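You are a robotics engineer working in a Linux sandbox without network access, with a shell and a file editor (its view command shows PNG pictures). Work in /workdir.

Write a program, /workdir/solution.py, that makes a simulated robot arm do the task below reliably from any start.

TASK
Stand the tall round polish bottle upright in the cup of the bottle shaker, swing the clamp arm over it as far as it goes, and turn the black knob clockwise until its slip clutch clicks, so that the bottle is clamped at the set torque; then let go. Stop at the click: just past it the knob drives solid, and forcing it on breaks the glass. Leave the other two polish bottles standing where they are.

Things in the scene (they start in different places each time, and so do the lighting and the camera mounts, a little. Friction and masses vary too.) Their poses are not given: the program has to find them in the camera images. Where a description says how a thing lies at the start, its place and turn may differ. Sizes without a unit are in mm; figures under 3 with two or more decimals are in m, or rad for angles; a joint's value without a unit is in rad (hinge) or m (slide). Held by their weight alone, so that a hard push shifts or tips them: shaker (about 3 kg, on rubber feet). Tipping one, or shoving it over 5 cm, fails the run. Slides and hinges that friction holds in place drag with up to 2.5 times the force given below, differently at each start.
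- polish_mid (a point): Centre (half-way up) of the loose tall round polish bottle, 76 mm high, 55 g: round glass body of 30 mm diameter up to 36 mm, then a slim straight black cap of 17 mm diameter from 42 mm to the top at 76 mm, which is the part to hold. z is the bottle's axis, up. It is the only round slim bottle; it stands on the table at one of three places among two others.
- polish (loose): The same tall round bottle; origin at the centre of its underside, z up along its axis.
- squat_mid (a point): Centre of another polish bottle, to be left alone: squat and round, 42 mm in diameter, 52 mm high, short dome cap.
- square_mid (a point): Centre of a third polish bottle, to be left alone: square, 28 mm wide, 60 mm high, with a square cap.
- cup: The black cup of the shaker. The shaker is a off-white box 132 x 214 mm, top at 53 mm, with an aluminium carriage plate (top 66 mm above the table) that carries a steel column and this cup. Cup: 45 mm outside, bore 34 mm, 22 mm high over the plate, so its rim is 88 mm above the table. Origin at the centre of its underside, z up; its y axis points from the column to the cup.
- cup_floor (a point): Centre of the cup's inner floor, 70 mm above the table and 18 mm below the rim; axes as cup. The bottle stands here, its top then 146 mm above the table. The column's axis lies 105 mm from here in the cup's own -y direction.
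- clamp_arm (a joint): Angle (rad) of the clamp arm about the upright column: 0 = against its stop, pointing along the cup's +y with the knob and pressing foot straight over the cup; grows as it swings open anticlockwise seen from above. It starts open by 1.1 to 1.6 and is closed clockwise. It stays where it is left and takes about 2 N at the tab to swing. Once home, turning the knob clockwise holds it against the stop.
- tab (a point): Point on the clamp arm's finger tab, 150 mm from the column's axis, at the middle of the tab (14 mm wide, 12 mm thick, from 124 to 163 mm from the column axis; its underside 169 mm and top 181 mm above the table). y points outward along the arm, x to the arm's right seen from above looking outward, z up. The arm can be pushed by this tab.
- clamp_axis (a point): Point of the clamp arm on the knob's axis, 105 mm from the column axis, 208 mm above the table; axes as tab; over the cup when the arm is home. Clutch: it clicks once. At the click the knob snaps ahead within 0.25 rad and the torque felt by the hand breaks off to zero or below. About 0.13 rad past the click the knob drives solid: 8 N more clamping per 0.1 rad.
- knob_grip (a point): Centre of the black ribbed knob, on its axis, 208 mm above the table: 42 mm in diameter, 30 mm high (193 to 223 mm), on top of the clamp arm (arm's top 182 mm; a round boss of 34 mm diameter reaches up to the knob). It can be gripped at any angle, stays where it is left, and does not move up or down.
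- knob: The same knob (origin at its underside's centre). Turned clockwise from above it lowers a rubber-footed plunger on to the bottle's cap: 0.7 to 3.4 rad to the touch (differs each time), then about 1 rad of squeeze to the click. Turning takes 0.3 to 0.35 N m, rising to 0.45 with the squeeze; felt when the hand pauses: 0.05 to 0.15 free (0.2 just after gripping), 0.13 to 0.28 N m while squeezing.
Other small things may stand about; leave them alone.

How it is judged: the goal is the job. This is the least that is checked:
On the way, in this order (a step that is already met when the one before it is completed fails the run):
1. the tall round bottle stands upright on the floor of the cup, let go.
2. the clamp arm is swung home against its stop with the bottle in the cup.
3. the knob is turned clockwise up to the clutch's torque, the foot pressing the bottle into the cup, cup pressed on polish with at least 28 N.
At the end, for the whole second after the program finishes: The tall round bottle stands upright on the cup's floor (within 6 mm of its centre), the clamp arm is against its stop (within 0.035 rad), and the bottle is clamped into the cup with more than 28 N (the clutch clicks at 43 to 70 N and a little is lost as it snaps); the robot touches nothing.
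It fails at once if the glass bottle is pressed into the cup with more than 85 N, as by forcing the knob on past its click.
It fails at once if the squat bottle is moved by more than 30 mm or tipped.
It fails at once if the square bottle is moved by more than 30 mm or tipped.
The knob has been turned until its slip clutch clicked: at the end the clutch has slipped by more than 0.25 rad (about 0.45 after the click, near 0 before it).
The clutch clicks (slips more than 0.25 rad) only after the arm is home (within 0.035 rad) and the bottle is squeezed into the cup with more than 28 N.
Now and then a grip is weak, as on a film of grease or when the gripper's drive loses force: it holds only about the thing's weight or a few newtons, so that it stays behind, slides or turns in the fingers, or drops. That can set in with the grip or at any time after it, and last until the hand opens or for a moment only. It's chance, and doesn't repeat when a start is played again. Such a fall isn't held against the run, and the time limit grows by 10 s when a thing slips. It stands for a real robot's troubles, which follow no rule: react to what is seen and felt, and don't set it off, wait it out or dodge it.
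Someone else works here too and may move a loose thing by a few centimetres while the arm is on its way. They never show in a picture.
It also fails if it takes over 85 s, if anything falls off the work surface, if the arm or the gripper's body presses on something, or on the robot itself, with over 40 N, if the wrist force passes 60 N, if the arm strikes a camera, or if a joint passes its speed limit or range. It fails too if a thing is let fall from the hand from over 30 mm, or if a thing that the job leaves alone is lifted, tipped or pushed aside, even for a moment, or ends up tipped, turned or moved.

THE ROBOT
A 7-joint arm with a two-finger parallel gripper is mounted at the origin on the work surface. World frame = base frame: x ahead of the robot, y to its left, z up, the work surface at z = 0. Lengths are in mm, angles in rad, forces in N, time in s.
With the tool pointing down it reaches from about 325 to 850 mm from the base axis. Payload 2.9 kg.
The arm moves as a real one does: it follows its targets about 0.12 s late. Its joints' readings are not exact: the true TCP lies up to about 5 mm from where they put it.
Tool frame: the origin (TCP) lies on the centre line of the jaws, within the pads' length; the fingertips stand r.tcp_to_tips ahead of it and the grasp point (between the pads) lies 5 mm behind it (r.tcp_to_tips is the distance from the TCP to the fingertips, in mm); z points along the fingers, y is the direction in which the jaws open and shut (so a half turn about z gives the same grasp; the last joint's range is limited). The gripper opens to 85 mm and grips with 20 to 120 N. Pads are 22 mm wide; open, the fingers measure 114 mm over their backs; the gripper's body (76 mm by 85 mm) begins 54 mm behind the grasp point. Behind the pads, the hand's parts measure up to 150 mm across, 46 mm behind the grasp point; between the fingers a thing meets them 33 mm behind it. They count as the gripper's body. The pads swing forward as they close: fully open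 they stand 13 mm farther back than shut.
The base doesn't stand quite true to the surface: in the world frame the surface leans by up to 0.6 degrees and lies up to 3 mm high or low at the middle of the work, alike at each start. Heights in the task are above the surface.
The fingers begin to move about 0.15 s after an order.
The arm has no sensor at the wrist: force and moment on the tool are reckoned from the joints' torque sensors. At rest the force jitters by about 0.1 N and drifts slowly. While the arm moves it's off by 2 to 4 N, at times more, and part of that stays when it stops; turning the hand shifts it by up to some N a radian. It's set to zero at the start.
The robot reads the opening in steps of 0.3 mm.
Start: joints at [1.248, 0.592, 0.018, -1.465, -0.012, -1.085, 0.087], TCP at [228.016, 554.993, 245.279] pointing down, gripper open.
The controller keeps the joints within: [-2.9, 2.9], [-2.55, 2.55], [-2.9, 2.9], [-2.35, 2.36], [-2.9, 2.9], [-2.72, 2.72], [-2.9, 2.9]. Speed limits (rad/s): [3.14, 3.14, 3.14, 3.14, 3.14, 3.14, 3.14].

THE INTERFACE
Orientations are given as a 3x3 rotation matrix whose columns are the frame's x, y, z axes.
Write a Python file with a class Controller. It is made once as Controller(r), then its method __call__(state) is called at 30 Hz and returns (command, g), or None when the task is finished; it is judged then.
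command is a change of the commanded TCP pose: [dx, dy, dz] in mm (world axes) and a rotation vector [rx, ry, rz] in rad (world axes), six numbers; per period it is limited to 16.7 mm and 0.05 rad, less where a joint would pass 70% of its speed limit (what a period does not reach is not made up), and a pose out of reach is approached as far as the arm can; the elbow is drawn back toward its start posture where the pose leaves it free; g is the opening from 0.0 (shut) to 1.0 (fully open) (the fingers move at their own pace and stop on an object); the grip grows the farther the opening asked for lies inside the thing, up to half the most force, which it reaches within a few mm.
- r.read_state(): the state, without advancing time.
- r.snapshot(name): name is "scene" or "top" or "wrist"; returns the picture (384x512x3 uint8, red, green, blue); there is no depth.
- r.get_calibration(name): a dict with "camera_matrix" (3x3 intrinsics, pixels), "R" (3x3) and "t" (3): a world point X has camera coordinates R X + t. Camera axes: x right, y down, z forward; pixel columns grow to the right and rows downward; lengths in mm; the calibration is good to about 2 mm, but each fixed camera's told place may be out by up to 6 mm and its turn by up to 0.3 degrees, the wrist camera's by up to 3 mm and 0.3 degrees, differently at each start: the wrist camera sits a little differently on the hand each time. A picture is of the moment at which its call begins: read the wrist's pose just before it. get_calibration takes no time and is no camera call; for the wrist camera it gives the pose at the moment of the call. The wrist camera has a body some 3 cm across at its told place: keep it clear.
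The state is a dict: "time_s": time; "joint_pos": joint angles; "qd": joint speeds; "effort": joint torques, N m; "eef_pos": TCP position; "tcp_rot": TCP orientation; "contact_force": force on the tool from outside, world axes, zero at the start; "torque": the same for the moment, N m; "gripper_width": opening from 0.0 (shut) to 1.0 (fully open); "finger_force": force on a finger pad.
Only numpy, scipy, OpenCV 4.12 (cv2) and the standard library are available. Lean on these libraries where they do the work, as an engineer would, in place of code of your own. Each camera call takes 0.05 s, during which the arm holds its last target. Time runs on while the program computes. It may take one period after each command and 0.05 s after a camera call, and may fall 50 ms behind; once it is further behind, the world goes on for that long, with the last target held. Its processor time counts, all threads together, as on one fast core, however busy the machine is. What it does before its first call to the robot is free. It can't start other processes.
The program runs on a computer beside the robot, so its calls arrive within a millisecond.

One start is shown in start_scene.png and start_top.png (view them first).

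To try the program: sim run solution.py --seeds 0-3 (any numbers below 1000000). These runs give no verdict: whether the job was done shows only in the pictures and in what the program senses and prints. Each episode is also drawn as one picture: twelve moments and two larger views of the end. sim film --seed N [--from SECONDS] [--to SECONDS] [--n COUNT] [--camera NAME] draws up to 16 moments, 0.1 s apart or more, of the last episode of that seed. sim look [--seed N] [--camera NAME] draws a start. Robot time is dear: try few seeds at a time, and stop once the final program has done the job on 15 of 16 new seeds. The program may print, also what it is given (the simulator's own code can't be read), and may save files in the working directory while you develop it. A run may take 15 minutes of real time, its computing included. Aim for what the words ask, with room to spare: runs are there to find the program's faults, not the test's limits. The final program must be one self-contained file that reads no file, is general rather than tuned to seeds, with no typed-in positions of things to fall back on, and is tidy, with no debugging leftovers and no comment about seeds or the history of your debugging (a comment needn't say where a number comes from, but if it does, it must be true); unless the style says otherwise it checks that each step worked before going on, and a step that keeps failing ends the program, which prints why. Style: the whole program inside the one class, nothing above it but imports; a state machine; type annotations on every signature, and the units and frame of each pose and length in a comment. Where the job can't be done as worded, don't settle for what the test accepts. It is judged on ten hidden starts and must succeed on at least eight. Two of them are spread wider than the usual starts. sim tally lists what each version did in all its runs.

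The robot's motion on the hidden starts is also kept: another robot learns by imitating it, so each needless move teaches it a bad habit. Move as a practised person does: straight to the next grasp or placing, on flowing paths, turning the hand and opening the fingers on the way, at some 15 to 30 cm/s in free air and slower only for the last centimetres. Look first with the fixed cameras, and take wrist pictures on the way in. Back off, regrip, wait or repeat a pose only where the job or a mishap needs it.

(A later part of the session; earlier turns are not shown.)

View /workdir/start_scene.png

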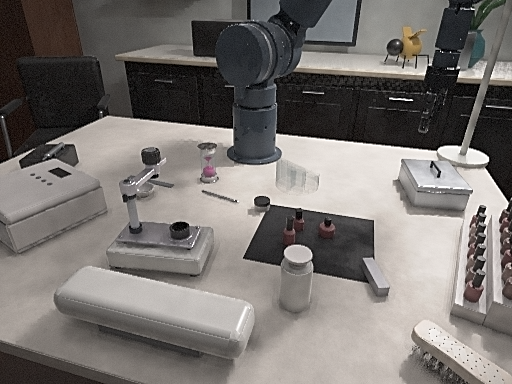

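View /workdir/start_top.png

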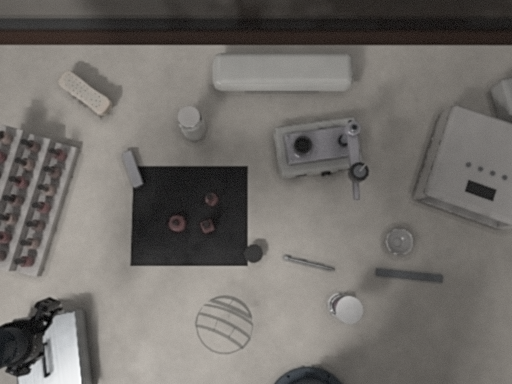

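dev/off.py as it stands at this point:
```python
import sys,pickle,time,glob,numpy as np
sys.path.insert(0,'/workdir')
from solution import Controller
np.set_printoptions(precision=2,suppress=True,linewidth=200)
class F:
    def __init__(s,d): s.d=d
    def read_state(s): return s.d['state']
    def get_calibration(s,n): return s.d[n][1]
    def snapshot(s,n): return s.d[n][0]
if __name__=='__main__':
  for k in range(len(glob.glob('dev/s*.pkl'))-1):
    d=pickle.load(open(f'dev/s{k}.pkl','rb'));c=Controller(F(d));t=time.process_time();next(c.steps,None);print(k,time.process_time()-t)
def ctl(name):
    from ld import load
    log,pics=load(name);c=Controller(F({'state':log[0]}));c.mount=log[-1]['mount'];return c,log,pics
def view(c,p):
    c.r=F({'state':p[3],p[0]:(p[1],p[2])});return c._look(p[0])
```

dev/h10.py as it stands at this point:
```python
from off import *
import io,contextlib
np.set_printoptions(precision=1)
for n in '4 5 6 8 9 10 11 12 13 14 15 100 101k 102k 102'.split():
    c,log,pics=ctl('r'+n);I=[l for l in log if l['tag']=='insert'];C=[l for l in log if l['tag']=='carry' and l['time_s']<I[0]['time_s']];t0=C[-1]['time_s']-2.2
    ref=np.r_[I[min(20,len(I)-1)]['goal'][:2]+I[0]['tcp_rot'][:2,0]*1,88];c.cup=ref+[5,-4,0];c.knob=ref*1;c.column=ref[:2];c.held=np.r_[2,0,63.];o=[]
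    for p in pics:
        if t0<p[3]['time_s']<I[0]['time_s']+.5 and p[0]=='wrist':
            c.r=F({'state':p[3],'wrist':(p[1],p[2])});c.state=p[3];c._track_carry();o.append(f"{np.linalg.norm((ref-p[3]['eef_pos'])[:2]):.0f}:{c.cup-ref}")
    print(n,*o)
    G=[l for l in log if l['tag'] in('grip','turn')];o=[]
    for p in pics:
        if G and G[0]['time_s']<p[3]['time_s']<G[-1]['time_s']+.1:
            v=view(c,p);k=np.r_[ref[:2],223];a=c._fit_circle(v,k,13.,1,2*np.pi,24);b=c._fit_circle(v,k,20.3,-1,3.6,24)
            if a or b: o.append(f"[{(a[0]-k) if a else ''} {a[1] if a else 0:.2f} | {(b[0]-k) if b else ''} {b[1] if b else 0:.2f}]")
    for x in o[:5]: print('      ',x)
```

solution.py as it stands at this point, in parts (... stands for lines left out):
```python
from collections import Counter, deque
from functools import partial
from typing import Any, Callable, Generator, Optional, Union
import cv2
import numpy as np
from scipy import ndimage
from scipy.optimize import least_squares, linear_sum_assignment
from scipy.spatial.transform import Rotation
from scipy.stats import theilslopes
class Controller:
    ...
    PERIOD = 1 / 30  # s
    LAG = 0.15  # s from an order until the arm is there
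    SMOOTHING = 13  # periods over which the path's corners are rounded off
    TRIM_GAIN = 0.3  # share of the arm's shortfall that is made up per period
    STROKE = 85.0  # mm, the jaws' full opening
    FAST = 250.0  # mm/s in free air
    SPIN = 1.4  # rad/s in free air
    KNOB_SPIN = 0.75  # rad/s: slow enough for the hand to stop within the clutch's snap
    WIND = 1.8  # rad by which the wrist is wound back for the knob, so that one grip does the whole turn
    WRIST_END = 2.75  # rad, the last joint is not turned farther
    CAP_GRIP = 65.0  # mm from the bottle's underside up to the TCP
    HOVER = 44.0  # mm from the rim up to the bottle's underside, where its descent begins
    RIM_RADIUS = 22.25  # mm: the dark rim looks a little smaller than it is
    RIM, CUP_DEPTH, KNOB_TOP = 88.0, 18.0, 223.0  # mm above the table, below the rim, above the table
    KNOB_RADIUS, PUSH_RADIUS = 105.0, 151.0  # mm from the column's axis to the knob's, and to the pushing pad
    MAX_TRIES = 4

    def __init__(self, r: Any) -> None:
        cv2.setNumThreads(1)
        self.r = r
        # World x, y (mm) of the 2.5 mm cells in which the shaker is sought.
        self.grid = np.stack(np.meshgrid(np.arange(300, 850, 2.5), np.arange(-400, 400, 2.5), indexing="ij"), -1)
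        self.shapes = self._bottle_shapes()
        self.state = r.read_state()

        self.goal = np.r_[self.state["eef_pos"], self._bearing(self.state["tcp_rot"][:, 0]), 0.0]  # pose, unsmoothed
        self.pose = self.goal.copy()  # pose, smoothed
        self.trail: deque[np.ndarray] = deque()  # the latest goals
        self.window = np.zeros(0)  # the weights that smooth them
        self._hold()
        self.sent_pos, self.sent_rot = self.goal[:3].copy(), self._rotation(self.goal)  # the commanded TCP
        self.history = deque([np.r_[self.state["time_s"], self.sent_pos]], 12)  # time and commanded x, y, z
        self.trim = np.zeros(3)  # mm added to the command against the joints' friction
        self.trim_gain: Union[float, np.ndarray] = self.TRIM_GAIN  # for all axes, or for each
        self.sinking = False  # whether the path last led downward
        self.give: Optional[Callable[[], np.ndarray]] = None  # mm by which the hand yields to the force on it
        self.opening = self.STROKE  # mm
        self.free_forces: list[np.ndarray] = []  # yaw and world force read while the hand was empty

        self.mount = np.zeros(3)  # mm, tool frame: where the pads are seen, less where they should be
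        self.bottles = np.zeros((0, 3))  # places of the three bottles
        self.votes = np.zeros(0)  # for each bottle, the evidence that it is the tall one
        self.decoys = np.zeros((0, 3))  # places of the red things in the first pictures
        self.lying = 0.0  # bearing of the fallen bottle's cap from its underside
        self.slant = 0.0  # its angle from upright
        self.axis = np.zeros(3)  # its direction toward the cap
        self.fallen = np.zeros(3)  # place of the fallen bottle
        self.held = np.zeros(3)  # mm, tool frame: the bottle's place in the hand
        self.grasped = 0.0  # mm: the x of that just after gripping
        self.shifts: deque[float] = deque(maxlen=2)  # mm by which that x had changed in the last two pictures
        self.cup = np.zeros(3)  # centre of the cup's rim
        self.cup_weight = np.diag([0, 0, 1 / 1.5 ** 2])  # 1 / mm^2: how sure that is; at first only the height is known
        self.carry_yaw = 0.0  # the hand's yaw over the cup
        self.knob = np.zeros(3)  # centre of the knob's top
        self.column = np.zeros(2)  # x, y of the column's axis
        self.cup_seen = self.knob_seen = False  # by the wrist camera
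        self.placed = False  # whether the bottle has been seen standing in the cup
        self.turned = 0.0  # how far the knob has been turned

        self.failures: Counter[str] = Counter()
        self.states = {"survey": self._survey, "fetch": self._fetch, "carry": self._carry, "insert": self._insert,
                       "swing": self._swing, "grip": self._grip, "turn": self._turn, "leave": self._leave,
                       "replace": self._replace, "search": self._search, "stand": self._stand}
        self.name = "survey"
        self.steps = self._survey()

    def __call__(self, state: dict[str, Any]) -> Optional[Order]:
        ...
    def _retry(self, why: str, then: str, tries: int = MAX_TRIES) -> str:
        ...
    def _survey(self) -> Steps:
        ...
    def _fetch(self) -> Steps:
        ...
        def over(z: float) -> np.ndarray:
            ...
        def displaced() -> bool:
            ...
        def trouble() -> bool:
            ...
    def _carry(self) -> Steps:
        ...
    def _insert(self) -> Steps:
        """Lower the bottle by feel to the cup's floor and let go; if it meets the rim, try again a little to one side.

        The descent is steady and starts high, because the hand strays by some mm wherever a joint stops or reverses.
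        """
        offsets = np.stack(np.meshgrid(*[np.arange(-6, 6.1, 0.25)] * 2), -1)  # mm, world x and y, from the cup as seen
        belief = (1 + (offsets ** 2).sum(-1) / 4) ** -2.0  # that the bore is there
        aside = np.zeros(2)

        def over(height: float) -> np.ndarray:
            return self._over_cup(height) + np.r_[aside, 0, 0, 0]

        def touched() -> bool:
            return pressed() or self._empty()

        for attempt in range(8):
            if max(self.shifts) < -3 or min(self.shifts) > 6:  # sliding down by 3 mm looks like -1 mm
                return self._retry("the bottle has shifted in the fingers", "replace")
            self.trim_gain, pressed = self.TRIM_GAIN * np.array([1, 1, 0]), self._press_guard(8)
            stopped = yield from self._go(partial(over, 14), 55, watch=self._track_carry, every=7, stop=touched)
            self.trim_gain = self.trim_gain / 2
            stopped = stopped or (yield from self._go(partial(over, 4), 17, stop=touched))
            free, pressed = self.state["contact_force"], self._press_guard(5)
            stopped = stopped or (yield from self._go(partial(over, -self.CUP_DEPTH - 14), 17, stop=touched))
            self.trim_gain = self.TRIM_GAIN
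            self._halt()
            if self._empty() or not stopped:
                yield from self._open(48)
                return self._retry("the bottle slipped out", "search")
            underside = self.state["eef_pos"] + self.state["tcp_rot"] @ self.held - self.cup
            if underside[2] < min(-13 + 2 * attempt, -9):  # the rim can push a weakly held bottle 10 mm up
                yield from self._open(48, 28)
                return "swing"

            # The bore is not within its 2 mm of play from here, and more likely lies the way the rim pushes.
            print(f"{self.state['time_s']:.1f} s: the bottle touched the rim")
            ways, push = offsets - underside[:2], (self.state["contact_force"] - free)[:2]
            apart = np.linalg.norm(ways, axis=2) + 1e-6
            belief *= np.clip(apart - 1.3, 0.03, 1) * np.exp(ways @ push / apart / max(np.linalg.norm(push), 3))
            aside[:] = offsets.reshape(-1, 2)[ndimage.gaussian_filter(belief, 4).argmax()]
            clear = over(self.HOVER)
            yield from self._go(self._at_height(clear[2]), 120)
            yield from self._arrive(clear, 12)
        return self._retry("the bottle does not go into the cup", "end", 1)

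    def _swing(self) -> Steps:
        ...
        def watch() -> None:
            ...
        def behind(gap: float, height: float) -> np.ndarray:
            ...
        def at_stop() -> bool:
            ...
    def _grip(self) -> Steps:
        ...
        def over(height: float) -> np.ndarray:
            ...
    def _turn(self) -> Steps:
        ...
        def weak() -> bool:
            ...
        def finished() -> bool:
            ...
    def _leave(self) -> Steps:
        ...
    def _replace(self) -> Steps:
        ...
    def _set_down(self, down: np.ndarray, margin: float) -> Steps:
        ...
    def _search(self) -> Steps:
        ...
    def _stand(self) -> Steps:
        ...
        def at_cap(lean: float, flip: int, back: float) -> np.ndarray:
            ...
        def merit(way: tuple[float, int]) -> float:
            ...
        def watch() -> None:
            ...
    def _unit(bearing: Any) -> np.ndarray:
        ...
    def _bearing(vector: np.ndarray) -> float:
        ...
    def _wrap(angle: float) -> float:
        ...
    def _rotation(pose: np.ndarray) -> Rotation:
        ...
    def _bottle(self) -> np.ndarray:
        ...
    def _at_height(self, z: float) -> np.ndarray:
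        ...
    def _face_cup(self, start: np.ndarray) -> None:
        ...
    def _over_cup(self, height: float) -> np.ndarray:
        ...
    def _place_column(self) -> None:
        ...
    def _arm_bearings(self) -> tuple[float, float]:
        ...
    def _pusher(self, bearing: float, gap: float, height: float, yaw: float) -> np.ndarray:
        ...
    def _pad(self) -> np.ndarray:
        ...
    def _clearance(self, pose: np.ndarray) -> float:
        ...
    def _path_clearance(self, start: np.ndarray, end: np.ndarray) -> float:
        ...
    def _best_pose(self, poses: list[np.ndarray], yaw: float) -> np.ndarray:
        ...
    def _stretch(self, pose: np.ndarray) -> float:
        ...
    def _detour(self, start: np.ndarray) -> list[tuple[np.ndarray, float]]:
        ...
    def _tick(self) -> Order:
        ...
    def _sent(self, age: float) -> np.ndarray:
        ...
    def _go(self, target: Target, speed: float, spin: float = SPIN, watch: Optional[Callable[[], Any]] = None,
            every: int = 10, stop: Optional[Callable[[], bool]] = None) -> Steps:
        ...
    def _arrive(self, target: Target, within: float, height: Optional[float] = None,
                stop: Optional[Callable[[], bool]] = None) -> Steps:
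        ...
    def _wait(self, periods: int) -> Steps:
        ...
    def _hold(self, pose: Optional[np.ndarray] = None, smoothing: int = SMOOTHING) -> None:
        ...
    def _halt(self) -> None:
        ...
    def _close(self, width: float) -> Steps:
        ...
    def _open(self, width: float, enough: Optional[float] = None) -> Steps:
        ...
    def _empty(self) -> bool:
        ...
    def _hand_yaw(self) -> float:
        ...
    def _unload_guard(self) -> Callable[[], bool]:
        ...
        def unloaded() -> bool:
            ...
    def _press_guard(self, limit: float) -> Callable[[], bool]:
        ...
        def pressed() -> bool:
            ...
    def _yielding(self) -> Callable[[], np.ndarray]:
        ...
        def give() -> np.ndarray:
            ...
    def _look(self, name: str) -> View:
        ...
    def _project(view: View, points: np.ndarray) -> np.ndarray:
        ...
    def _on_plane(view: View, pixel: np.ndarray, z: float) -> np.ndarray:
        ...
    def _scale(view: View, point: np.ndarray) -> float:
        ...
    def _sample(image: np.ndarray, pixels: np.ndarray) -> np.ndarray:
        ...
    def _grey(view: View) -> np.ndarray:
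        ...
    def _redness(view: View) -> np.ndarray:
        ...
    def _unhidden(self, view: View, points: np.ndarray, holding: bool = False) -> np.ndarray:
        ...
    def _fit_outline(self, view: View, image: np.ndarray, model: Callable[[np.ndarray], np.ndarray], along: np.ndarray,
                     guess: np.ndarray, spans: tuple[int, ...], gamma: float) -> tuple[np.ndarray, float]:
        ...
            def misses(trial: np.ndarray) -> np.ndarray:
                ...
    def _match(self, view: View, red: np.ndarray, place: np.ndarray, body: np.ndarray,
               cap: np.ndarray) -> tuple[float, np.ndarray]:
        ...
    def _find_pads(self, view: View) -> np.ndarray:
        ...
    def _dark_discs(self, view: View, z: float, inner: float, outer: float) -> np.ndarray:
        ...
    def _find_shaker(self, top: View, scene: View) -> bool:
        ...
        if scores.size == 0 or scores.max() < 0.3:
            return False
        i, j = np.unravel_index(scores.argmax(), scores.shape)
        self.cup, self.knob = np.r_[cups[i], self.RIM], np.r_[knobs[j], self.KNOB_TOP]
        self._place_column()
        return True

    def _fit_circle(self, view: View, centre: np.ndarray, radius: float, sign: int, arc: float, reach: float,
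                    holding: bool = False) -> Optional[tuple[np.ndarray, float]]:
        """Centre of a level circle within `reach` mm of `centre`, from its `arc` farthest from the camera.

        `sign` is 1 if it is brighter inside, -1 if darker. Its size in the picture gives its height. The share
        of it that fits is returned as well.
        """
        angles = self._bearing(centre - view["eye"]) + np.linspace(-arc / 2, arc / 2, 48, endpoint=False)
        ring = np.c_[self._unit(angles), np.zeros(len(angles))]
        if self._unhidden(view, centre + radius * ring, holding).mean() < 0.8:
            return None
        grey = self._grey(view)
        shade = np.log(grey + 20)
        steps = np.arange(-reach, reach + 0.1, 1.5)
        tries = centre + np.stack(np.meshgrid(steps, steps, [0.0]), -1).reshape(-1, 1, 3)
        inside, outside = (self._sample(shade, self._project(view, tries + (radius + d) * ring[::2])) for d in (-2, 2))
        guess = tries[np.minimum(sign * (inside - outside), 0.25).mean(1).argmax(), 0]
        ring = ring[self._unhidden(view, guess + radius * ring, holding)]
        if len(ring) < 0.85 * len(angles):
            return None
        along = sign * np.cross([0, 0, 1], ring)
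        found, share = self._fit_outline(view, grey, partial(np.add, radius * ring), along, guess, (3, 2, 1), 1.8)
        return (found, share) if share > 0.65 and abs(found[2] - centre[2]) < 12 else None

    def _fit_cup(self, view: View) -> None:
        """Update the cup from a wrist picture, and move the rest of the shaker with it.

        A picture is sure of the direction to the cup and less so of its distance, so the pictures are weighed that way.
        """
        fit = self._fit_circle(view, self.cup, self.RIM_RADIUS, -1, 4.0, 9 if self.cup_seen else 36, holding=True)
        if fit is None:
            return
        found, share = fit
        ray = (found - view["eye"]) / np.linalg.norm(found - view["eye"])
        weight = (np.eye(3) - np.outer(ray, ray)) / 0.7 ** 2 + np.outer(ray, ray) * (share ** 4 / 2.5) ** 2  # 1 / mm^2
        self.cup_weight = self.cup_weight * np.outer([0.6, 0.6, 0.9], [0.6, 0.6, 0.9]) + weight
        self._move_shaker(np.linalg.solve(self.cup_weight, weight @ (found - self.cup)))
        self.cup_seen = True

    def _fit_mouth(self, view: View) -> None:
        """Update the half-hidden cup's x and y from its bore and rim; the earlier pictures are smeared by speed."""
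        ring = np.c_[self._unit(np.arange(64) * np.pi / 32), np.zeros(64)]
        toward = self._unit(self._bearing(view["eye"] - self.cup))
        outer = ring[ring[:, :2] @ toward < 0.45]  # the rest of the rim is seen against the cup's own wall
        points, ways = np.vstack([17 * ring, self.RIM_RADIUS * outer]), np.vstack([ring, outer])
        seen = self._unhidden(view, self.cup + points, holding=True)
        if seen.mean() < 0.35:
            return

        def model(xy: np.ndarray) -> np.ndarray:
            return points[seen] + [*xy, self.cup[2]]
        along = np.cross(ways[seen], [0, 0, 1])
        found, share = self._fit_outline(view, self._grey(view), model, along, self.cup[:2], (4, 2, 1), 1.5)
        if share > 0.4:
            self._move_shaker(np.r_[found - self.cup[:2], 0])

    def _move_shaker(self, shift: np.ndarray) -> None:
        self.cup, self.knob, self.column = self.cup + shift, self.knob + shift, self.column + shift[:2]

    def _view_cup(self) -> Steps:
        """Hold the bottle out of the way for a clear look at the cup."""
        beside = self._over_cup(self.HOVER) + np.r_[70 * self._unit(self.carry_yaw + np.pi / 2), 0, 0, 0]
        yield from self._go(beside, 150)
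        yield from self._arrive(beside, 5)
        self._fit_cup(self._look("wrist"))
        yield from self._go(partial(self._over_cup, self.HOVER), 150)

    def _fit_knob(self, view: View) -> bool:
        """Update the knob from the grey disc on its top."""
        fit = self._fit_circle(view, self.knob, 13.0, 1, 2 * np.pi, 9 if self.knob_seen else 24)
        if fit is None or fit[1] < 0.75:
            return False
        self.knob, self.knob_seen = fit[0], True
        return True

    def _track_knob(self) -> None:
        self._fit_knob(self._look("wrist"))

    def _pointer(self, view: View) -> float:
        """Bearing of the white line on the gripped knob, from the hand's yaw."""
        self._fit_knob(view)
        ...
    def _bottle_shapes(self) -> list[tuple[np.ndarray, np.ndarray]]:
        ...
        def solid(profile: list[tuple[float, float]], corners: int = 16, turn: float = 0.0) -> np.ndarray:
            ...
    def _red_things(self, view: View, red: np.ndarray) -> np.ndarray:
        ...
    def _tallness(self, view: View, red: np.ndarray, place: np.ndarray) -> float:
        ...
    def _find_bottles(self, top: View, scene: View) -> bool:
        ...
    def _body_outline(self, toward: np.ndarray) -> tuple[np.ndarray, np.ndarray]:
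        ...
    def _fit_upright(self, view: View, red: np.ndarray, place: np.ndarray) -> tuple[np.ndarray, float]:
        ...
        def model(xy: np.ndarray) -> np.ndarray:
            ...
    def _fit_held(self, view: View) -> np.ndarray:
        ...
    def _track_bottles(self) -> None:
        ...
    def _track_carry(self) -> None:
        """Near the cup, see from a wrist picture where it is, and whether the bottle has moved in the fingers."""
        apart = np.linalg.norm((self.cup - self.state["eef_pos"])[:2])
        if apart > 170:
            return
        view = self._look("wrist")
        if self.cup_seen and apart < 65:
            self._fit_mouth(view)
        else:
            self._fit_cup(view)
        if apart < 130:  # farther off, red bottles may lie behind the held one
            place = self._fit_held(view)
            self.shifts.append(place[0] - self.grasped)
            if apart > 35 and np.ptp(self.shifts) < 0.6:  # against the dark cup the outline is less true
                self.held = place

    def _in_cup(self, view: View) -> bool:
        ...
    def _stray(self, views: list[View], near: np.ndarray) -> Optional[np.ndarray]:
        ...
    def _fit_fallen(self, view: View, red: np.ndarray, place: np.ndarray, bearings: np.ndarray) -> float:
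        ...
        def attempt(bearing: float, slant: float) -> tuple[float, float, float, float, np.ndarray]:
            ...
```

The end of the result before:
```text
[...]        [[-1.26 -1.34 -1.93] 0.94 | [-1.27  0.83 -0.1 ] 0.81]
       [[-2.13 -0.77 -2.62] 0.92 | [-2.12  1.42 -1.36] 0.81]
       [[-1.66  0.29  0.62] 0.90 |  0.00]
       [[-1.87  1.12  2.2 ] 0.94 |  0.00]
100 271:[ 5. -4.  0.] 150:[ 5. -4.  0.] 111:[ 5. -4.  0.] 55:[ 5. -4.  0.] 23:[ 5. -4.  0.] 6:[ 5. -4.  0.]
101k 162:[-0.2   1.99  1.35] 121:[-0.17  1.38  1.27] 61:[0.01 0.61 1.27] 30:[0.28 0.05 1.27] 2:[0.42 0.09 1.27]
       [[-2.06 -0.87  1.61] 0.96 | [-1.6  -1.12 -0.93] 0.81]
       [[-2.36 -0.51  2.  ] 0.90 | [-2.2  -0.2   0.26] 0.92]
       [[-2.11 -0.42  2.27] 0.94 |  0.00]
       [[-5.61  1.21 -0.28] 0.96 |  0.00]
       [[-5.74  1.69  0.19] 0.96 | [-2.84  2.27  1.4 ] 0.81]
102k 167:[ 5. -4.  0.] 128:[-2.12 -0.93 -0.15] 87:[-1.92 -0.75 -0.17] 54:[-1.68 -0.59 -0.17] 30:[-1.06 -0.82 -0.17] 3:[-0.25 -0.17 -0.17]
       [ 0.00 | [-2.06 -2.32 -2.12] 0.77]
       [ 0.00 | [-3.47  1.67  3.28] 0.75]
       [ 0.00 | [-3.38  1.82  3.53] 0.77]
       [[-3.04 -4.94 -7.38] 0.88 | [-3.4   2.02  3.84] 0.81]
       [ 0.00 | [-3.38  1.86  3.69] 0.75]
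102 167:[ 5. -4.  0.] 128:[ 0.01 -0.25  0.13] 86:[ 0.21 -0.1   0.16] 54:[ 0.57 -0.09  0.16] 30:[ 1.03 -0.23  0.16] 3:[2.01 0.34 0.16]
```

```bash
cd /workdir && cat > dev/h11.py <<'E'
from off import *
import cv2
from scipy import ndimage
np.set_printoptions(precision=1);ims=[]
def sym(c,v,cup):
    ring=np.c_[c._unit(np.arange(48)*np.pi/24),np.zeros(48)]
    ring=ring[c._unhidden(v,cup+16*ring,True)&c._unhidden(v,cup+23*ring,True)]
    st=np.arange(-4,4.1,.4);tr=cup+np.stack(np.meshgrid(st,st,[0.]),-1).reshape(-1,1,3)
    rad=np.arange(14.5,24.6,.7);pts=(rad[:,None,None]*ring).reshape(-1,3)
    sh=c._sample(np.log(c._grey(v)+20),c._project(v,tr+pts)).reshape(len(tr),len(rad),-1)
    g=np.tanh((sh[:,2:]-sh[:,:-2])/T)
    sc=(g.mean(2)**2).sum(1)
    return tr[sc.argmax(),0],sc.max(),len(ring)
T=float(sys.argv[1])
for n in '4 5 6 8 9 10 11 12 13 15 100 101k 102k 102'.split():
    c,log,pics=ctl('r'+n);I=[l for l in log if l['tag']=='insert']
    l=I[min(20,len(I)-1)];cup=l['cup'] if 'cup' in l else np.r_[l['goal'][:2]+I[0]['tcp_rot'][:2,0]*(1 if n!='8' else -3.3),88];c.held=np.r_[2,0,63.];o=[]
    for p in pics:
        d=np.linalg.norm((cup-p[3]['eef_pos'])[:2])
        if I[0]['time_s']-1.2<p[3]['time_s']<I[0]['time_s']+3 and p[0]=='wrist' and d<135 and p[3]['gripper_width']<.25:
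            v=view(c,p);f,sc,k=sym(c,v,cup);o.append(f"{d:.0f}:{(v['rot'].T@(f-cup))[:2]} {sc:.1f} |");last=(p,v,f)
    print(n,*o);p,v,f=last
    W=70;m=c._project(v,f);K=380/W;im=cv2.resize((255*(cv2.getRectSubPix(p[1][:,:,::-1].copy(),(W,W),tuple(m))/255)**.7).astype(np.uint8),(380,380),interpolation=cv2.INTER_CUBIC)
    for r in (17,22.25):
        for q in c._project(v,f+r*np.c_[c._unit(np.arange(24)*np.pi/12),np.zeros(24)]): cv2.circle(im,tuple(((q-m+W/2)*K).astype(int)),1,(0,255,0),-1)
    ims.append(cv2.putText(im,n,(5,20),0,.7,(0,255,255)))
ims+=[ims[0]*0]*(-len(ims)%5);cv2.imwrite('dev/m.png',np.vstack([np.hstack(ims[i:i+5]) for i in range(0,len(ims),5)]))
E
python3 dev/h11.py .25; python3 dev/h11.py .1
```

View /workdir/dev/m.png

```text
4 108:[-0.4  -0.06] 2.2 | 58:[ 0.06 -0.4 ] 2.4 | 26:[ 0.06 -0.4 ] 2.4 | 2:[0.4  0.06] 2.7 |
5 106:[-0.54 -0.59] 2.9 | 57:[ 0.02 -0.57] 3.4 | 26:[ 0.29 -0.27] 3.6 |
6 126:[-1.57 -0.51] 3.1 | 84:[-1.23 -0.3 ] 3.3 | 53:[-0.89 -0.08] 3.3 | 29:[-0.89 -0.08] 3.1 |
8 126:[-1.18  0.46] 3.3 | 85:[-0.61  0.51] 3.5 | 54:[0. 0.] 3.9 | 30:[ 0.31 -0.26] 3.8 |
9 119:[-0.49  0.28] 1.8 | 77:[-0.59  0.67] 1.7 | 45:[0. 0.] 2.0 | 22:[0.29 0.49] 1.6 |
10 109:[-1.13 -0.05] 3.7 | 60:[-0.86  0.24] 4.3 | 29:[-0.57 -0.02] 3.7 | 4:[-0.86  0.24] 3.1 |
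11 96:[-1.01  3.06] 2.9 | 54:[-0.68  2.23] 2.9 | 24:[-0.08  1.7 ] 3.1 | 6:[0. 0.] 3.8 |
12 132:[-0.63 -1.3 ] 3.7 | 90:[-0.23 -1.24] 3.7 | 54:[ 0.11 -0.79] 3.6 | 25:[ 0.1  -0.79] 4.1 | 5:[ 0.05 -0.4 ] 2.6 |
13 110:[-1.26 -0.08] 1.7 | 62:[-0.89  0.07] 2.2 | 29:[-0.15  0.37] 2.3 | 2:[-0.52  0.22] 2.0 |
15 119:[-0.43  3.41] 1.6 | 60:[-0.41  3.98] 1.4 | 30:[ 1.13 -0.05] 1.9 | 3:[ 0.52 -1.15] 1.1 |
100 111:[-2.17  2.38] 1.4 | 55:[-1.66  3.73] 1.2 | 23:[-0.34  1.56] 1.5 | 7:[0. 0.] 1.5 |
101k 121:[-0.62 -0.95] 3.7 | 61:[-0.31 -0.47] 4.0 | 30:[-0.39 -0.08] 3.8 | 2:[0. 0.] 3.1 | 1:[0. 0.] 3.1 | 1:[0. 0.] 3.2 |
102k 128:[-0.47 -1.03] 3.5 | 87:[-0.09 -0.89] 3.5 | 54:[-0.24 -0.51] 3.4 | 30:[ 0.14 -0.38] 3.9 | 2:[ 0.14 -0.38] 2.1 |
102 127:[0. 0.] 3.6 | 86:[0.37 0.14] 3.4 | 54:[0.38 0.14] 3.5 | 30:[0.75 0.28] 3.9 | 3:[0.38 0.14] 2.2 |
4 108:[-0.79 -0.12] 5.2 | 58:[-0.33 -0.46] 5.5 | 26:[0. 0.] 5.4 | 2:[0.4  0.06] 6.4 |
5 106:[-0.54 -0.59] 6.2 | 57:[ 0.02 -0.57] 6.9 | 26:[ 0.29 -0.27] 7.2 |
6 126:[-1.57 -0.51] 6.0 | 84:[-1.23 -0.3 ] 6.3 | 53:[-0.89 -0.08] 6.6 | 29:[-0.89 -0.08] 6.4 |
8 126:[-1.18  0.46] 6.3 | 85:[-0.87  0.2 ] 6.8 | 54:[-0.26 -0.31] 7.0 | 30:[0. 0.] 6.8 |
9 119:[-0.49  0.28] 4.2 | 77:[-0.59  0.67] 4.3 | 45:[-0.1   0.39] 5.4 | 22:[0.29 0.49] 4.6 |
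10 109:[-1.13 -0.05] 7.2 | 60:[-0.86  0.24] 7.9 | 29:[-0.57 -0.02] 7.1 | 4:[0.57 0.03] 6.1 |
11 96:[-1.03  3.63] 7.4 | 54:[-0.71  2.8 ] 7.7 | 24:[-0.08  1.7 ] 7.2 | 6:[0. 0.] 7.3 |
12 132:[-0.57 -1.69] 5.4 | 90:[-0.23 -1.24] 6.0 | 54:[ 0.11 -0.79] 6.6 | 25:[ 0.1  -0.79] 8.1 | 5:[ 0.1  -0.79] 5.7 |
13 110:[-1.26 -0.08] 4.8 | 62:[-0.89  0.07] 5.5 | 29:[-0.52  0.22] 5.8 | 2:[-0.52  0.22] 5.3 |
15 119:[-1.    3.44] 3.4 | 60:[-0.41  3.98] 3.6 | 30:[1.15 0.52] 4.8 | 3:[ 1.09 -1.18] 3.4 |
100 111:[-2.26  2.77] 4.8 | 55:[-1.27  3.82] 4.6 | 23:[-0.34  1.56] 4.7 | 7:[-0.39 -0.09] 4.5 |
101k 121:[-1.01 -1.03] 5.4 | 61:[-0.31 -0.47] 5.9 | 30:[-0.39 -0.08] 6.1 | 2:[0. 0.] 6.6 | 1:[0. 0.] 6.4 | 1:[0. 0.] 6.5 |
102k 128:[-0.47 -1.03] 5.1 | 87:[-0.09 -0.89] 5.3 | 54:[-0.24 -0.51] 5.7 | 30:[0. 0.] 6.9 | 2:[-0.85 -1.17] 4.6 |
102 127:[0. 0.] 5.3 | 86:[0.37 0.14] 5.2 | 54:[0.38 0.14] 5.7 | 30:[0.75 0.28] 7.0 | 3:[-0.24 -0.51] 4.5 |
```

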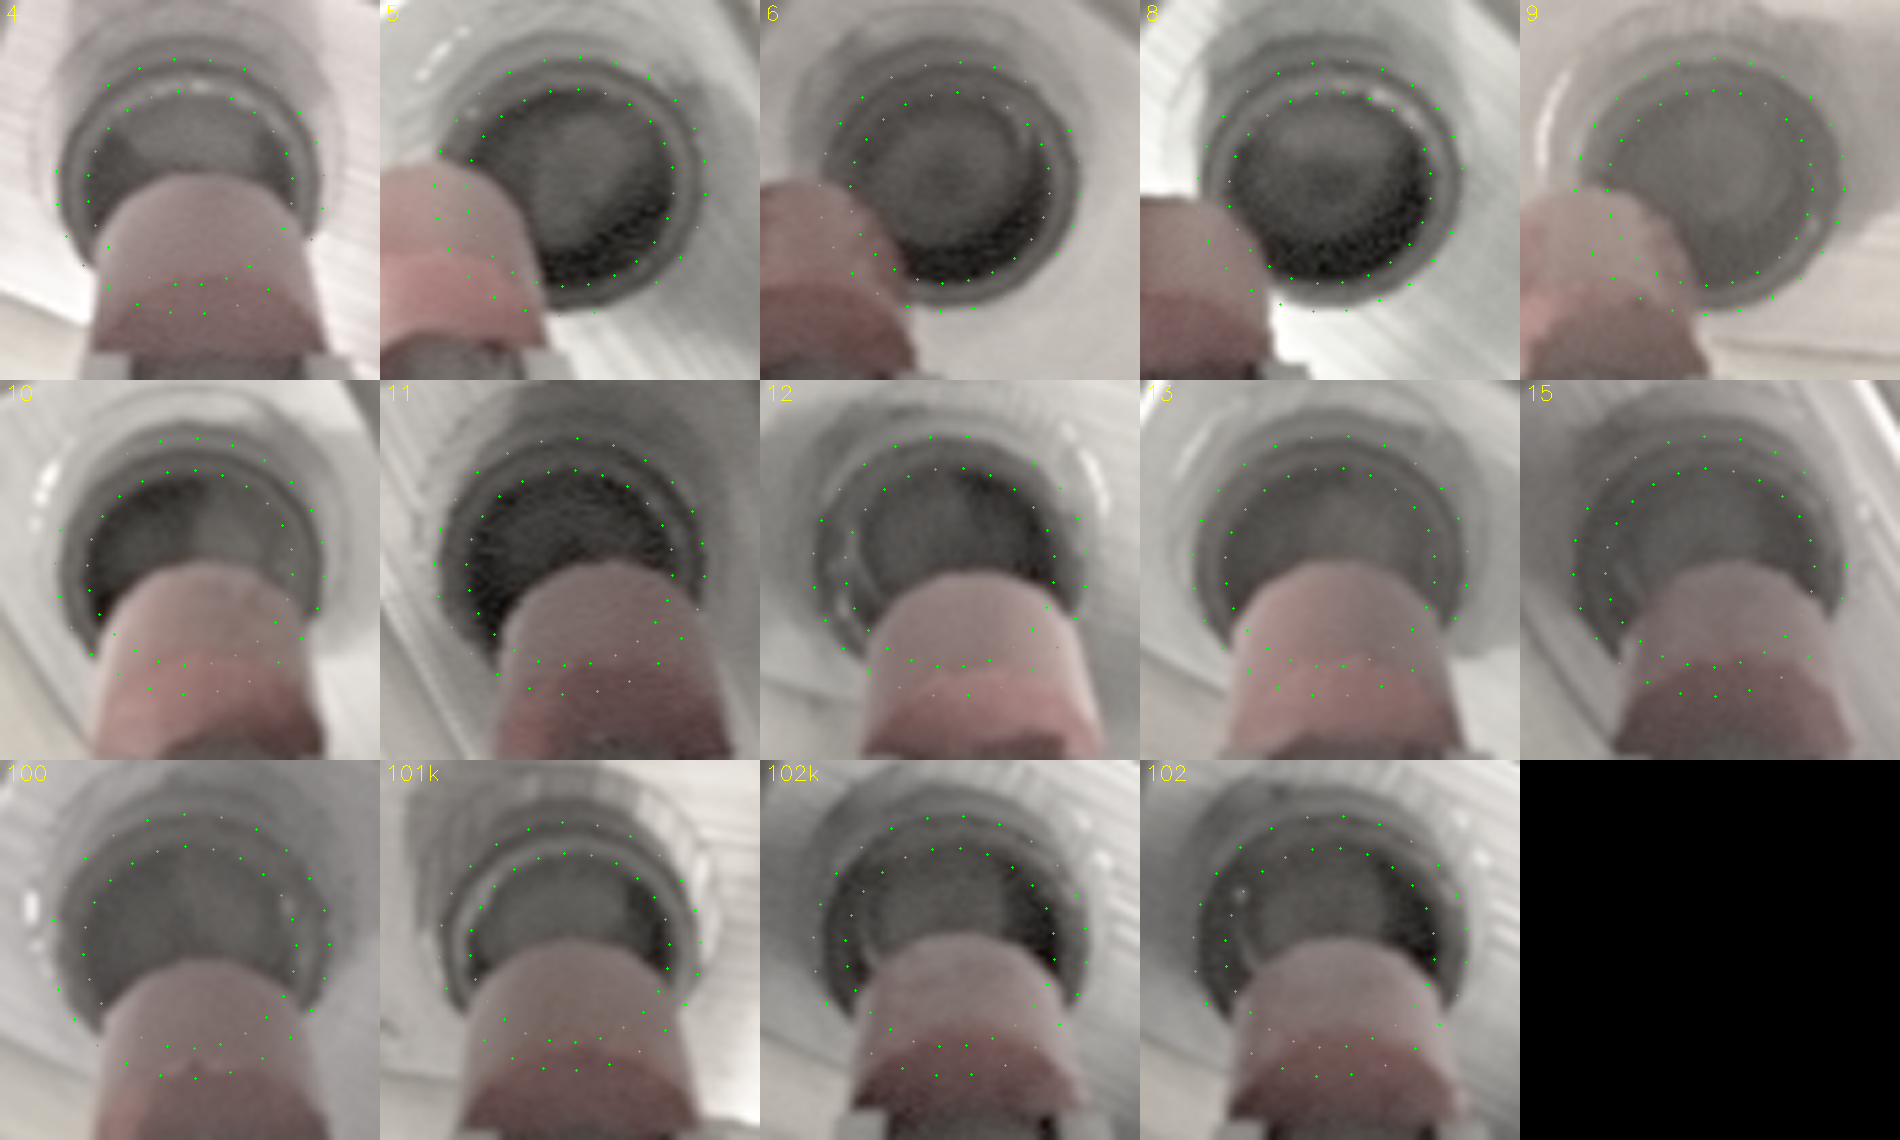

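```bash
cd /workdir && python3 - <<'E'
s=open('solution.py').read()
def rep(a,b):
    global s
    assert s.count(a)==1,(s.count(a),a);s=s.replace(a,b)
def cut(a,b,new):
    global s
    i=s.index(a);j=s.index(b,i) if b else len(s);s=s[:i]+new+s[j:]
cut('    def _fit_cup(','    def _view_cup(','''    def _fit_cup(self, view: View) -> None:
        """Update the cup's x and y from a wrist picture, and move the rest of the shaker with it.

        Which parts of the rim are bright depends on the light, so the point is sought round which the picture is most
        nearly made of rings. Speed smears a picture and shifts it, so the latest one, taken most slowly, counts alone.
        """
        shade, centre = np.log(self._grey(view) + 20), self.cup
        radii = np.arange(14.5, 24.6, 0.7)  # mm
        rounds = [(4.8, 0.4, 48, 0.4)] if self.cup_seen else [(30, 1.5, 20, 0.8), (3.2, 0.4, 48, 0.8)]
        for reach, step, rays, least_seen in rounds:  # mm, mm, how many, their share
            ring = np.c_[self._unit(np.arange(rays) * 2 * np.pi / rays), np.zeros(rays)]
            seen = self._unhidden(view, centre + 16 * ring, True) & self._unhidden(view, centre + 23 * ring, True)
            if seen.mean() < least_seen:
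                return
            steps = np.arange(-reach, reach + 0.1, step)
            tries = centre + np.stack(np.meshgrid(steps, steps, [0.0]), -1).reshape(-1, 1, 3)
            points = tries + (radii[:, None, None] * ring[seen]).reshape(-1, 3)
            shades = self._sample(shade, self._project(view, points)).reshape(len(tries), len(radii), -1)
            scores = (np.tanh((shades[:, 2:] - shades[:, :-2]) / 0.25).mean(2) ** 2).sum(1)
            centre = tries[scores.argmax(), 0]
        if scores.max() > 0.8:
            shift, self.cup, self.cup_seen = centre - self.cup, centre, True
            self.knob, self.column = self.knob + shift, self.column + shift[:2]

''')
rep('''        if self.cup_seen and apart < 65:
            self._fit_mouth(view)
        else:
            self._fit_cup(view)
''','''        self._fit_cup(view)
''')
cut('        self.cup_weight = np.diag','        self.carry_yaw = 0.0','')
cut('    RIM_RADIUS =','    RIM, CUP','')
cut('    def _fit_circle(','        """Centre of a level','''    def _fit_circle(self, view: View, centre: np.ndarray, radius: float, sign: int, arc: float,
                    reach: float) -> Optional[np.ndarray]:
''')
rep('''Its size in the picture gives its height. The share
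        of it that fits is returned as well.
''','''Its size in the picture gives its height.
''')
rep('radius * ring, holding).mean()','radius * ring).mean()')
rep('radius * ring, holding)]','radius * ring)]')
rep('return (found, share) if share > 0.65 and abs(found[2] - centre[2]) < 12 else None','return found if share > 0.72 and abs(found[2] - self.KNOB_TOP) < 6.5 else None')
cut('        """Update the knob from the grey','    def _track_knob','''        """Update the knob from the grey disc on its top or, if glare hides that, from its far edge."""
        for radius, sign, arc in ((13.0, 1, 2 * np.pi), (20.3, -1, 3.6)):
            found = self._fit_circle(view, self.knob, radius, sign, arc, 9 if self.knob_seen else 24)
            if found is not None:
                self.knob, self.knob_seen = found, True
                return True
        return False

''')
rep('for attempt in range(8):','for attempt in range(14):')
open('solution.py','w').write(s)
E
cat > dev/h10.py <<'E'
from off import *
np.set_printoptions(precision=1)
for n in '4 5 6 8 9 10 11 12 13 14 15 100 101k 102k 102'.split():
    c,log,pics=ctl('r'+n);I=[l for l in log if l['tag']=='insert'];t0=I[0]['time_s']-2.2
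    l=I[min(20,len(I)-1)];ref=np.r_[l['cup'][:2] if 'cup' in l else l['goal'][:2]+I[0]['tcp_rot'][:2,0]*(1 if n!='8' else -3.3),88]
    for off in ([5,-4,0],[-17,15,0],[15,20,0]):
      c.cup=ref+off;c.cup_seen=False;c.knob=ref*1;c.column=ref[:2];c.held=np.r_[3,0,63.];o=[];tt=0
      for p in pics:
        if t0<p[3]['time_s']<I[0]['time_s']+.5 and p[0]=='wrist':
            c.r=F({'state':p[3],'wrist':(p[1],p[2])});c.state=p[3];t=time.process_time();c._track_carry();tt=max(tt,time.process_time()-t)
            if c.cup_seen: o.append(f"{np.linalg.norm((ref-p[3]['eef_pos'])[:2]):.0f}:{(c.cup-ref)[:2]}")
      print(n,round(tt,2),*o)
    G=[l for l in log if l['tag'] in('grip','turn')];o=[];c.knob=np.r_[ref[:2],223];c.knob_seen=False
    for p in pics:
        if G and G[0]['time_s']<p[3]['time_s']<G[-1]['time_s']+.1:
            if c._fit_knob(view(c,p)): o.append(c.knob-ref-[0,0,135])
    print('      knob',*o[:7])
E
python3 dev/h10.py
```

```text
4 0.29 148:[-1.   0.1] 108:[-0.6  0.1] 58:[-0.2  0.1] 26:[0.2 0.1] 2:[0.2 0.1]
4 0.06 148:[-0.9  0. ] 108:[-0.5  0. ] 58:[-0.1  0.4] 26:[-0.1  0.4] 2:[0.3 0. ]
4 0.06 148:[-1.1 -0.2] 108:[-0.7  0.2] 58:[-0.3  0.2] 26:[0.1 0.2] 2:[0.5 0.2]
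      knob [-0.57 -2.16  1.59] [-0.81 -1.88  1.66] [-1.13 -1.57  2.19] [-0.53 -1.57  2.35] [-1.39 -0.85  1.85] [-1.42 -0.91  2.09]
5 0.07 146:[-1.  -0.2] 106:[-1.   0.2] 57:[-0.2  0.2] 26:[-0.2  0.6]
5 0.08 146:[-0.9 -0.4] 106:[-0.9  0. ] 57:[-0.5  0.4] 26:[-0.1  0.4]
5 0.06 146:[-1.1 -0.3] 106:[-0.7  0.1] 57:[-0.3  0.1] 26:[0.1 0.5]
      knob [-2.48  0.27  3.02] [-2.28  0.28  2.52] [-2.38  0.49  2.7 ] [-2.43  0.49  2.86] [-4.14  2.4  -1.32] [-4.2   2.12 -1.1 ]
6 0.06 126:[-1.4 -0.6] 84:[-1.4 -0.2] 53:[-1.  -0.2] 29:[-1.  -0.2]
6 0.06 168:[-1.6 -1.1] 126:[-1.6 -0.3] 84:[-1.2 -0.3] 53:[-0.8 -0.3] 29:[-0.8 -0.3]
6 0.07 168:[-1.9 -1. ] 126:[-1.5 -0.6] 84:[-1.1 -0.2] 53:[-0.7 -0.2] 29:[-1.1 -0.2]
      knob [-3.07 -1.33  2.47] [-2.88 -1.5   1.73] [-3.09 -1.23  2.09] [-3.2  -0.97  2.56] [-5.06 -0.64 -0.98] [-5.23 -0.54 -0.84]
8 0.07 126:[-0.2 -1. ] 85:[-0.2 -0.6] 54:[-0.2  0.2] 30:[-0.2  0.2]
8 0.07 167:[-0.1 -1.9] 126:[-0.1 -1.1] 85:[-0.1 -0.7] 54:[-0.1  0.1] 30:[-0.1  0.1]
8 0.07 167:[ 0.  -2.1] 126:[-0.4 -1.3] 85:[ 0.  -0.5] 54:[-0.4 -0.1] 30:[0.  0.3]
      knob [-1.88 -0.31  1.93] [-2.8   0.23  1.98] [-1.81  0.36  2.33] [-2.78  2.01  2.54] [-2.64  1.78  2.88]
9 0.09 158:[-0.6 -0.6] 119:[-0.6 -0.2] 77:[-0.2 -0.6] 45:[-0.2 -0.2] 22:[ 0.2 -0.2]
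9 0.07 158:[-0.9 -0.4] 119:[-0.5 -0.4] 77:[-0.1 -0.4] 45:[-0.1  0. ] 22:[ 0.3 -0.4]
9 0.07 158:[-0.7 -0.6] 119:[-0.3 -0.2] 77:[-0.3 -0.6] 45:[ 0.1 -0.2] 22:[ 0.1 -0.2]
      knob [-2.  -0.3  1.7] [-2.83 -0.26  1.11] [-3.01 -0.2   1.98] [-3.29 -0.75  1.13] [-3.26 -0.71  1.37]
10 0.06 150:[-0.6 -1.4] 109:[-0.6 -1. ] 60:[-0.6 -0.6] 29:[-0.2 -0.6] 4:[-0.2 -0.6]
10 0.08 150:[-0.9 -1.5] 109:[-0.9 -1.1] 60:[-0.5 -0.7] 29:[-0.5 -0.3] 4:[-0.1 -0.7]
10 0.06 150:[-0.7 -1.4] 109:[-0.7 -1. ] 60:[-0.7 -0.6] 29:[-0.3 -0.6] 4:[-0.3 -0.6]
      knob
11 0.06 137:[ 1.6 -3.6] 96:[ 1.6 -2.8] 54:[ 1.2 -2. ] 24:[ 1.2 -1.2] 6:[0. 0.]
11 0.09 137:[ 1.8 -3.8] 96:[ 1.4 -3. ] 54:[ 1.4 -2.2] 24:[ 1.4 -1. ] 6:[0.2 0.2]
11 0.1 137:[ 1.5 -3.6] 96:[ 1.5 -2.8] 54:[ 1.5 -2.4] 24:[ 1.1 -1.2] 6:[-0.1  0. ]
      knob [-0.9  -1.42  2.45] [-2.36 -0.12  1.4 ] [-1.78  0.25  3.44] [-5.65 -1.38 -3.46] [-6.41 -1.23 -3.66]
12 0.09 132:[-0.6  1.3] 90:[-0.2  0.9] 54:[-0.2  0.9] 25:[0.2 0.9] 5:[-0.2  0.5]
12 0.07 172:[-0.9  1.2] 132:[-0.5  1.2] 90:[-0.5  1.2] 54:[-0.1  0.8] 25:[0.3 0.8] 5:[-0.1  0.4]
12 0.06 172:[-1.1  1.3] 132:[-0.7  1.3] 90:[-0.3  1.3] 54:[-0.3  0.9] 25:[0.1 0.9] 5:[0.1 0.5]
      knob [-1.44 -1.49  0.45] [-1.17 -2.12 -1.64] [-1.45 -2.22 -2.31] [-1.2  -1.96 -1.53] [ 0.13 -6.21  2.02] [ 0.45 -6.15  1.85]
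13 0.07 150:[-1.4 -2.1] 110:[-1.4 -1.3] 62:[-1.  -0.9] 29:[-0.6 -0.5] 2:[-0.6 -0.5]
13 0.07 150:[-1.6 -1.9] 110:[-1.2 -1.1] 62:[-0.8 -0.7] 29:[-0.4 -0.7] 2:[-0.8 -0.7]
13 0.06 150:[-1.5 -2.1] 110:[-1.5 -1.3] 62:[-1.1 -0.9] 29:[-0.7 -0.5] 2:[-0.7 -0.5]
      knob
14 0.02
14 0.03
14 0.07
      knob [-2.55 -2.98 -1.28] [-3.56 -1.51  1.23] [-3.81 -1.42  1.58] [-3.17 -1.17  2.44] [-3.58 -0.98  2.33]
15 0.06 159:[ 2.  -3.3] 119:[ 2.  -2.9] 60:[ 2.4 -2.9] 30:[0.8 0.7] 3:[-0.4  1.1]
15 0.06 159:[ 2.1 -3.4] 119:[ 2.1 -3. ] 60:[ 2.5 -3. ] 30:[0.9 0.6] 3:[-0.3  1.4]
15 0.06 159:[ 1.9 -3.2] 119:[ 1.9 -2.8] 60:[ 2.3 -3.2] 30:[1.1 0.8] 3:[-0.1  1.2]
      knob [-1.26 -1.34 -1.93] [-2.14 -0.64 -2.39] [-1.65  0.32  0.68] [-1.9   1.1   2.19] [-2.6   0.96  1.74] [-2.51  0.73  1.37] [-0.83  0.26  2.08]
100 0.06 150:[-2.1 -5.9] 111:[-1.7 -2.7] 55:[-0.5 -4.7] 23:[-0.1 -1.5] 7:[-0.1  0.1]
100 0.07 150:[-2. -6.] 111:[-1.6 -2.8] 55:[-0.4 -4.8] 23:[ 0.  -1.6] 7:[0. 0.]
100 0.06 150:[-1.9 -5.9] 111:[-1.5 -2.7] 55:[-0.3 -4.7] 23:[ 0.1 -1.5] 7:[0.1 0.1]
      knob
101k 0.11 162:[-1.8  0.1] 121:[-1.4  0.1] 61:[-0.6  0.1] 30:[-0.6  0.1] 2:[-0.6 -0.3]
101k 0.06 162:[-1.6  0. ] 121:[-1.2  0. ] 61:[-0.8  0. ] 30:[-0.8  0. ] 2:[-0.4  0. ]
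101k 0.07 162:[-1.5  0.1] 121:[-1.1  0.1] 61:[-0.7  0.1] 30:[-0.7  0.1] 2:[-0.3 -0.3]
      knob [-2.39 -0.92  1.66] [-2.66 -0.67  1.88] [-2.47 -0.44  2.36] [-5.97  1.13 -0.34] [-6.    1.63  0.28]
102k 0.07 128:[-1.  -0.2] 87:[-1.  -0.2] 54:[-0.6 -0.2] 30:[-0.6 -0.2] 2:[-0.6  0.2]
102k 0.07 167:[-1.3 -0.7] 128:[-0.9 -0.3] 87:[-0.9 -0.3] 54:[-0.9  0.1] 30:[-0.5 -0.3] 2:[-0.5  0.1]
102k 0.08 167:[-1.1 -1. ] 128:[-1.1 -0.2] 87:[-0.7 -0.2] 54:[-0.7 -0.2] 30:[-0.7 -0.2] 2:[-0.7  0.2]
      knob [-1.58 -2.1  -2.04] [-2.93  2.21  3.87] [-2.88  2.21  3.85] [-2.88  2.12  3.73]
102 0.06 127:[-0.3 -0.2] 86:[ 0.1 -0.2] 54:[ 0.5 -0.2] 30:[ 0.5 -0.2] 3:[0.1 0.2]
102 0.06 167:[-0.5 -0.7] 127:[-0.1 -0.3] 86:[0.3 0.1] 54:[0.3 0.1] 30:[ 0.7 -0.3] 3:[0.3 0.1]
102 0.07 167:[-0.4 -1. ] 127:[ 0.  -0.2] 86:[ 0.  -0.2] 54:[ 0.4 -0.2] 30:[ 0.4 -0.2] 3:[0.4 0.2]
      knob
```

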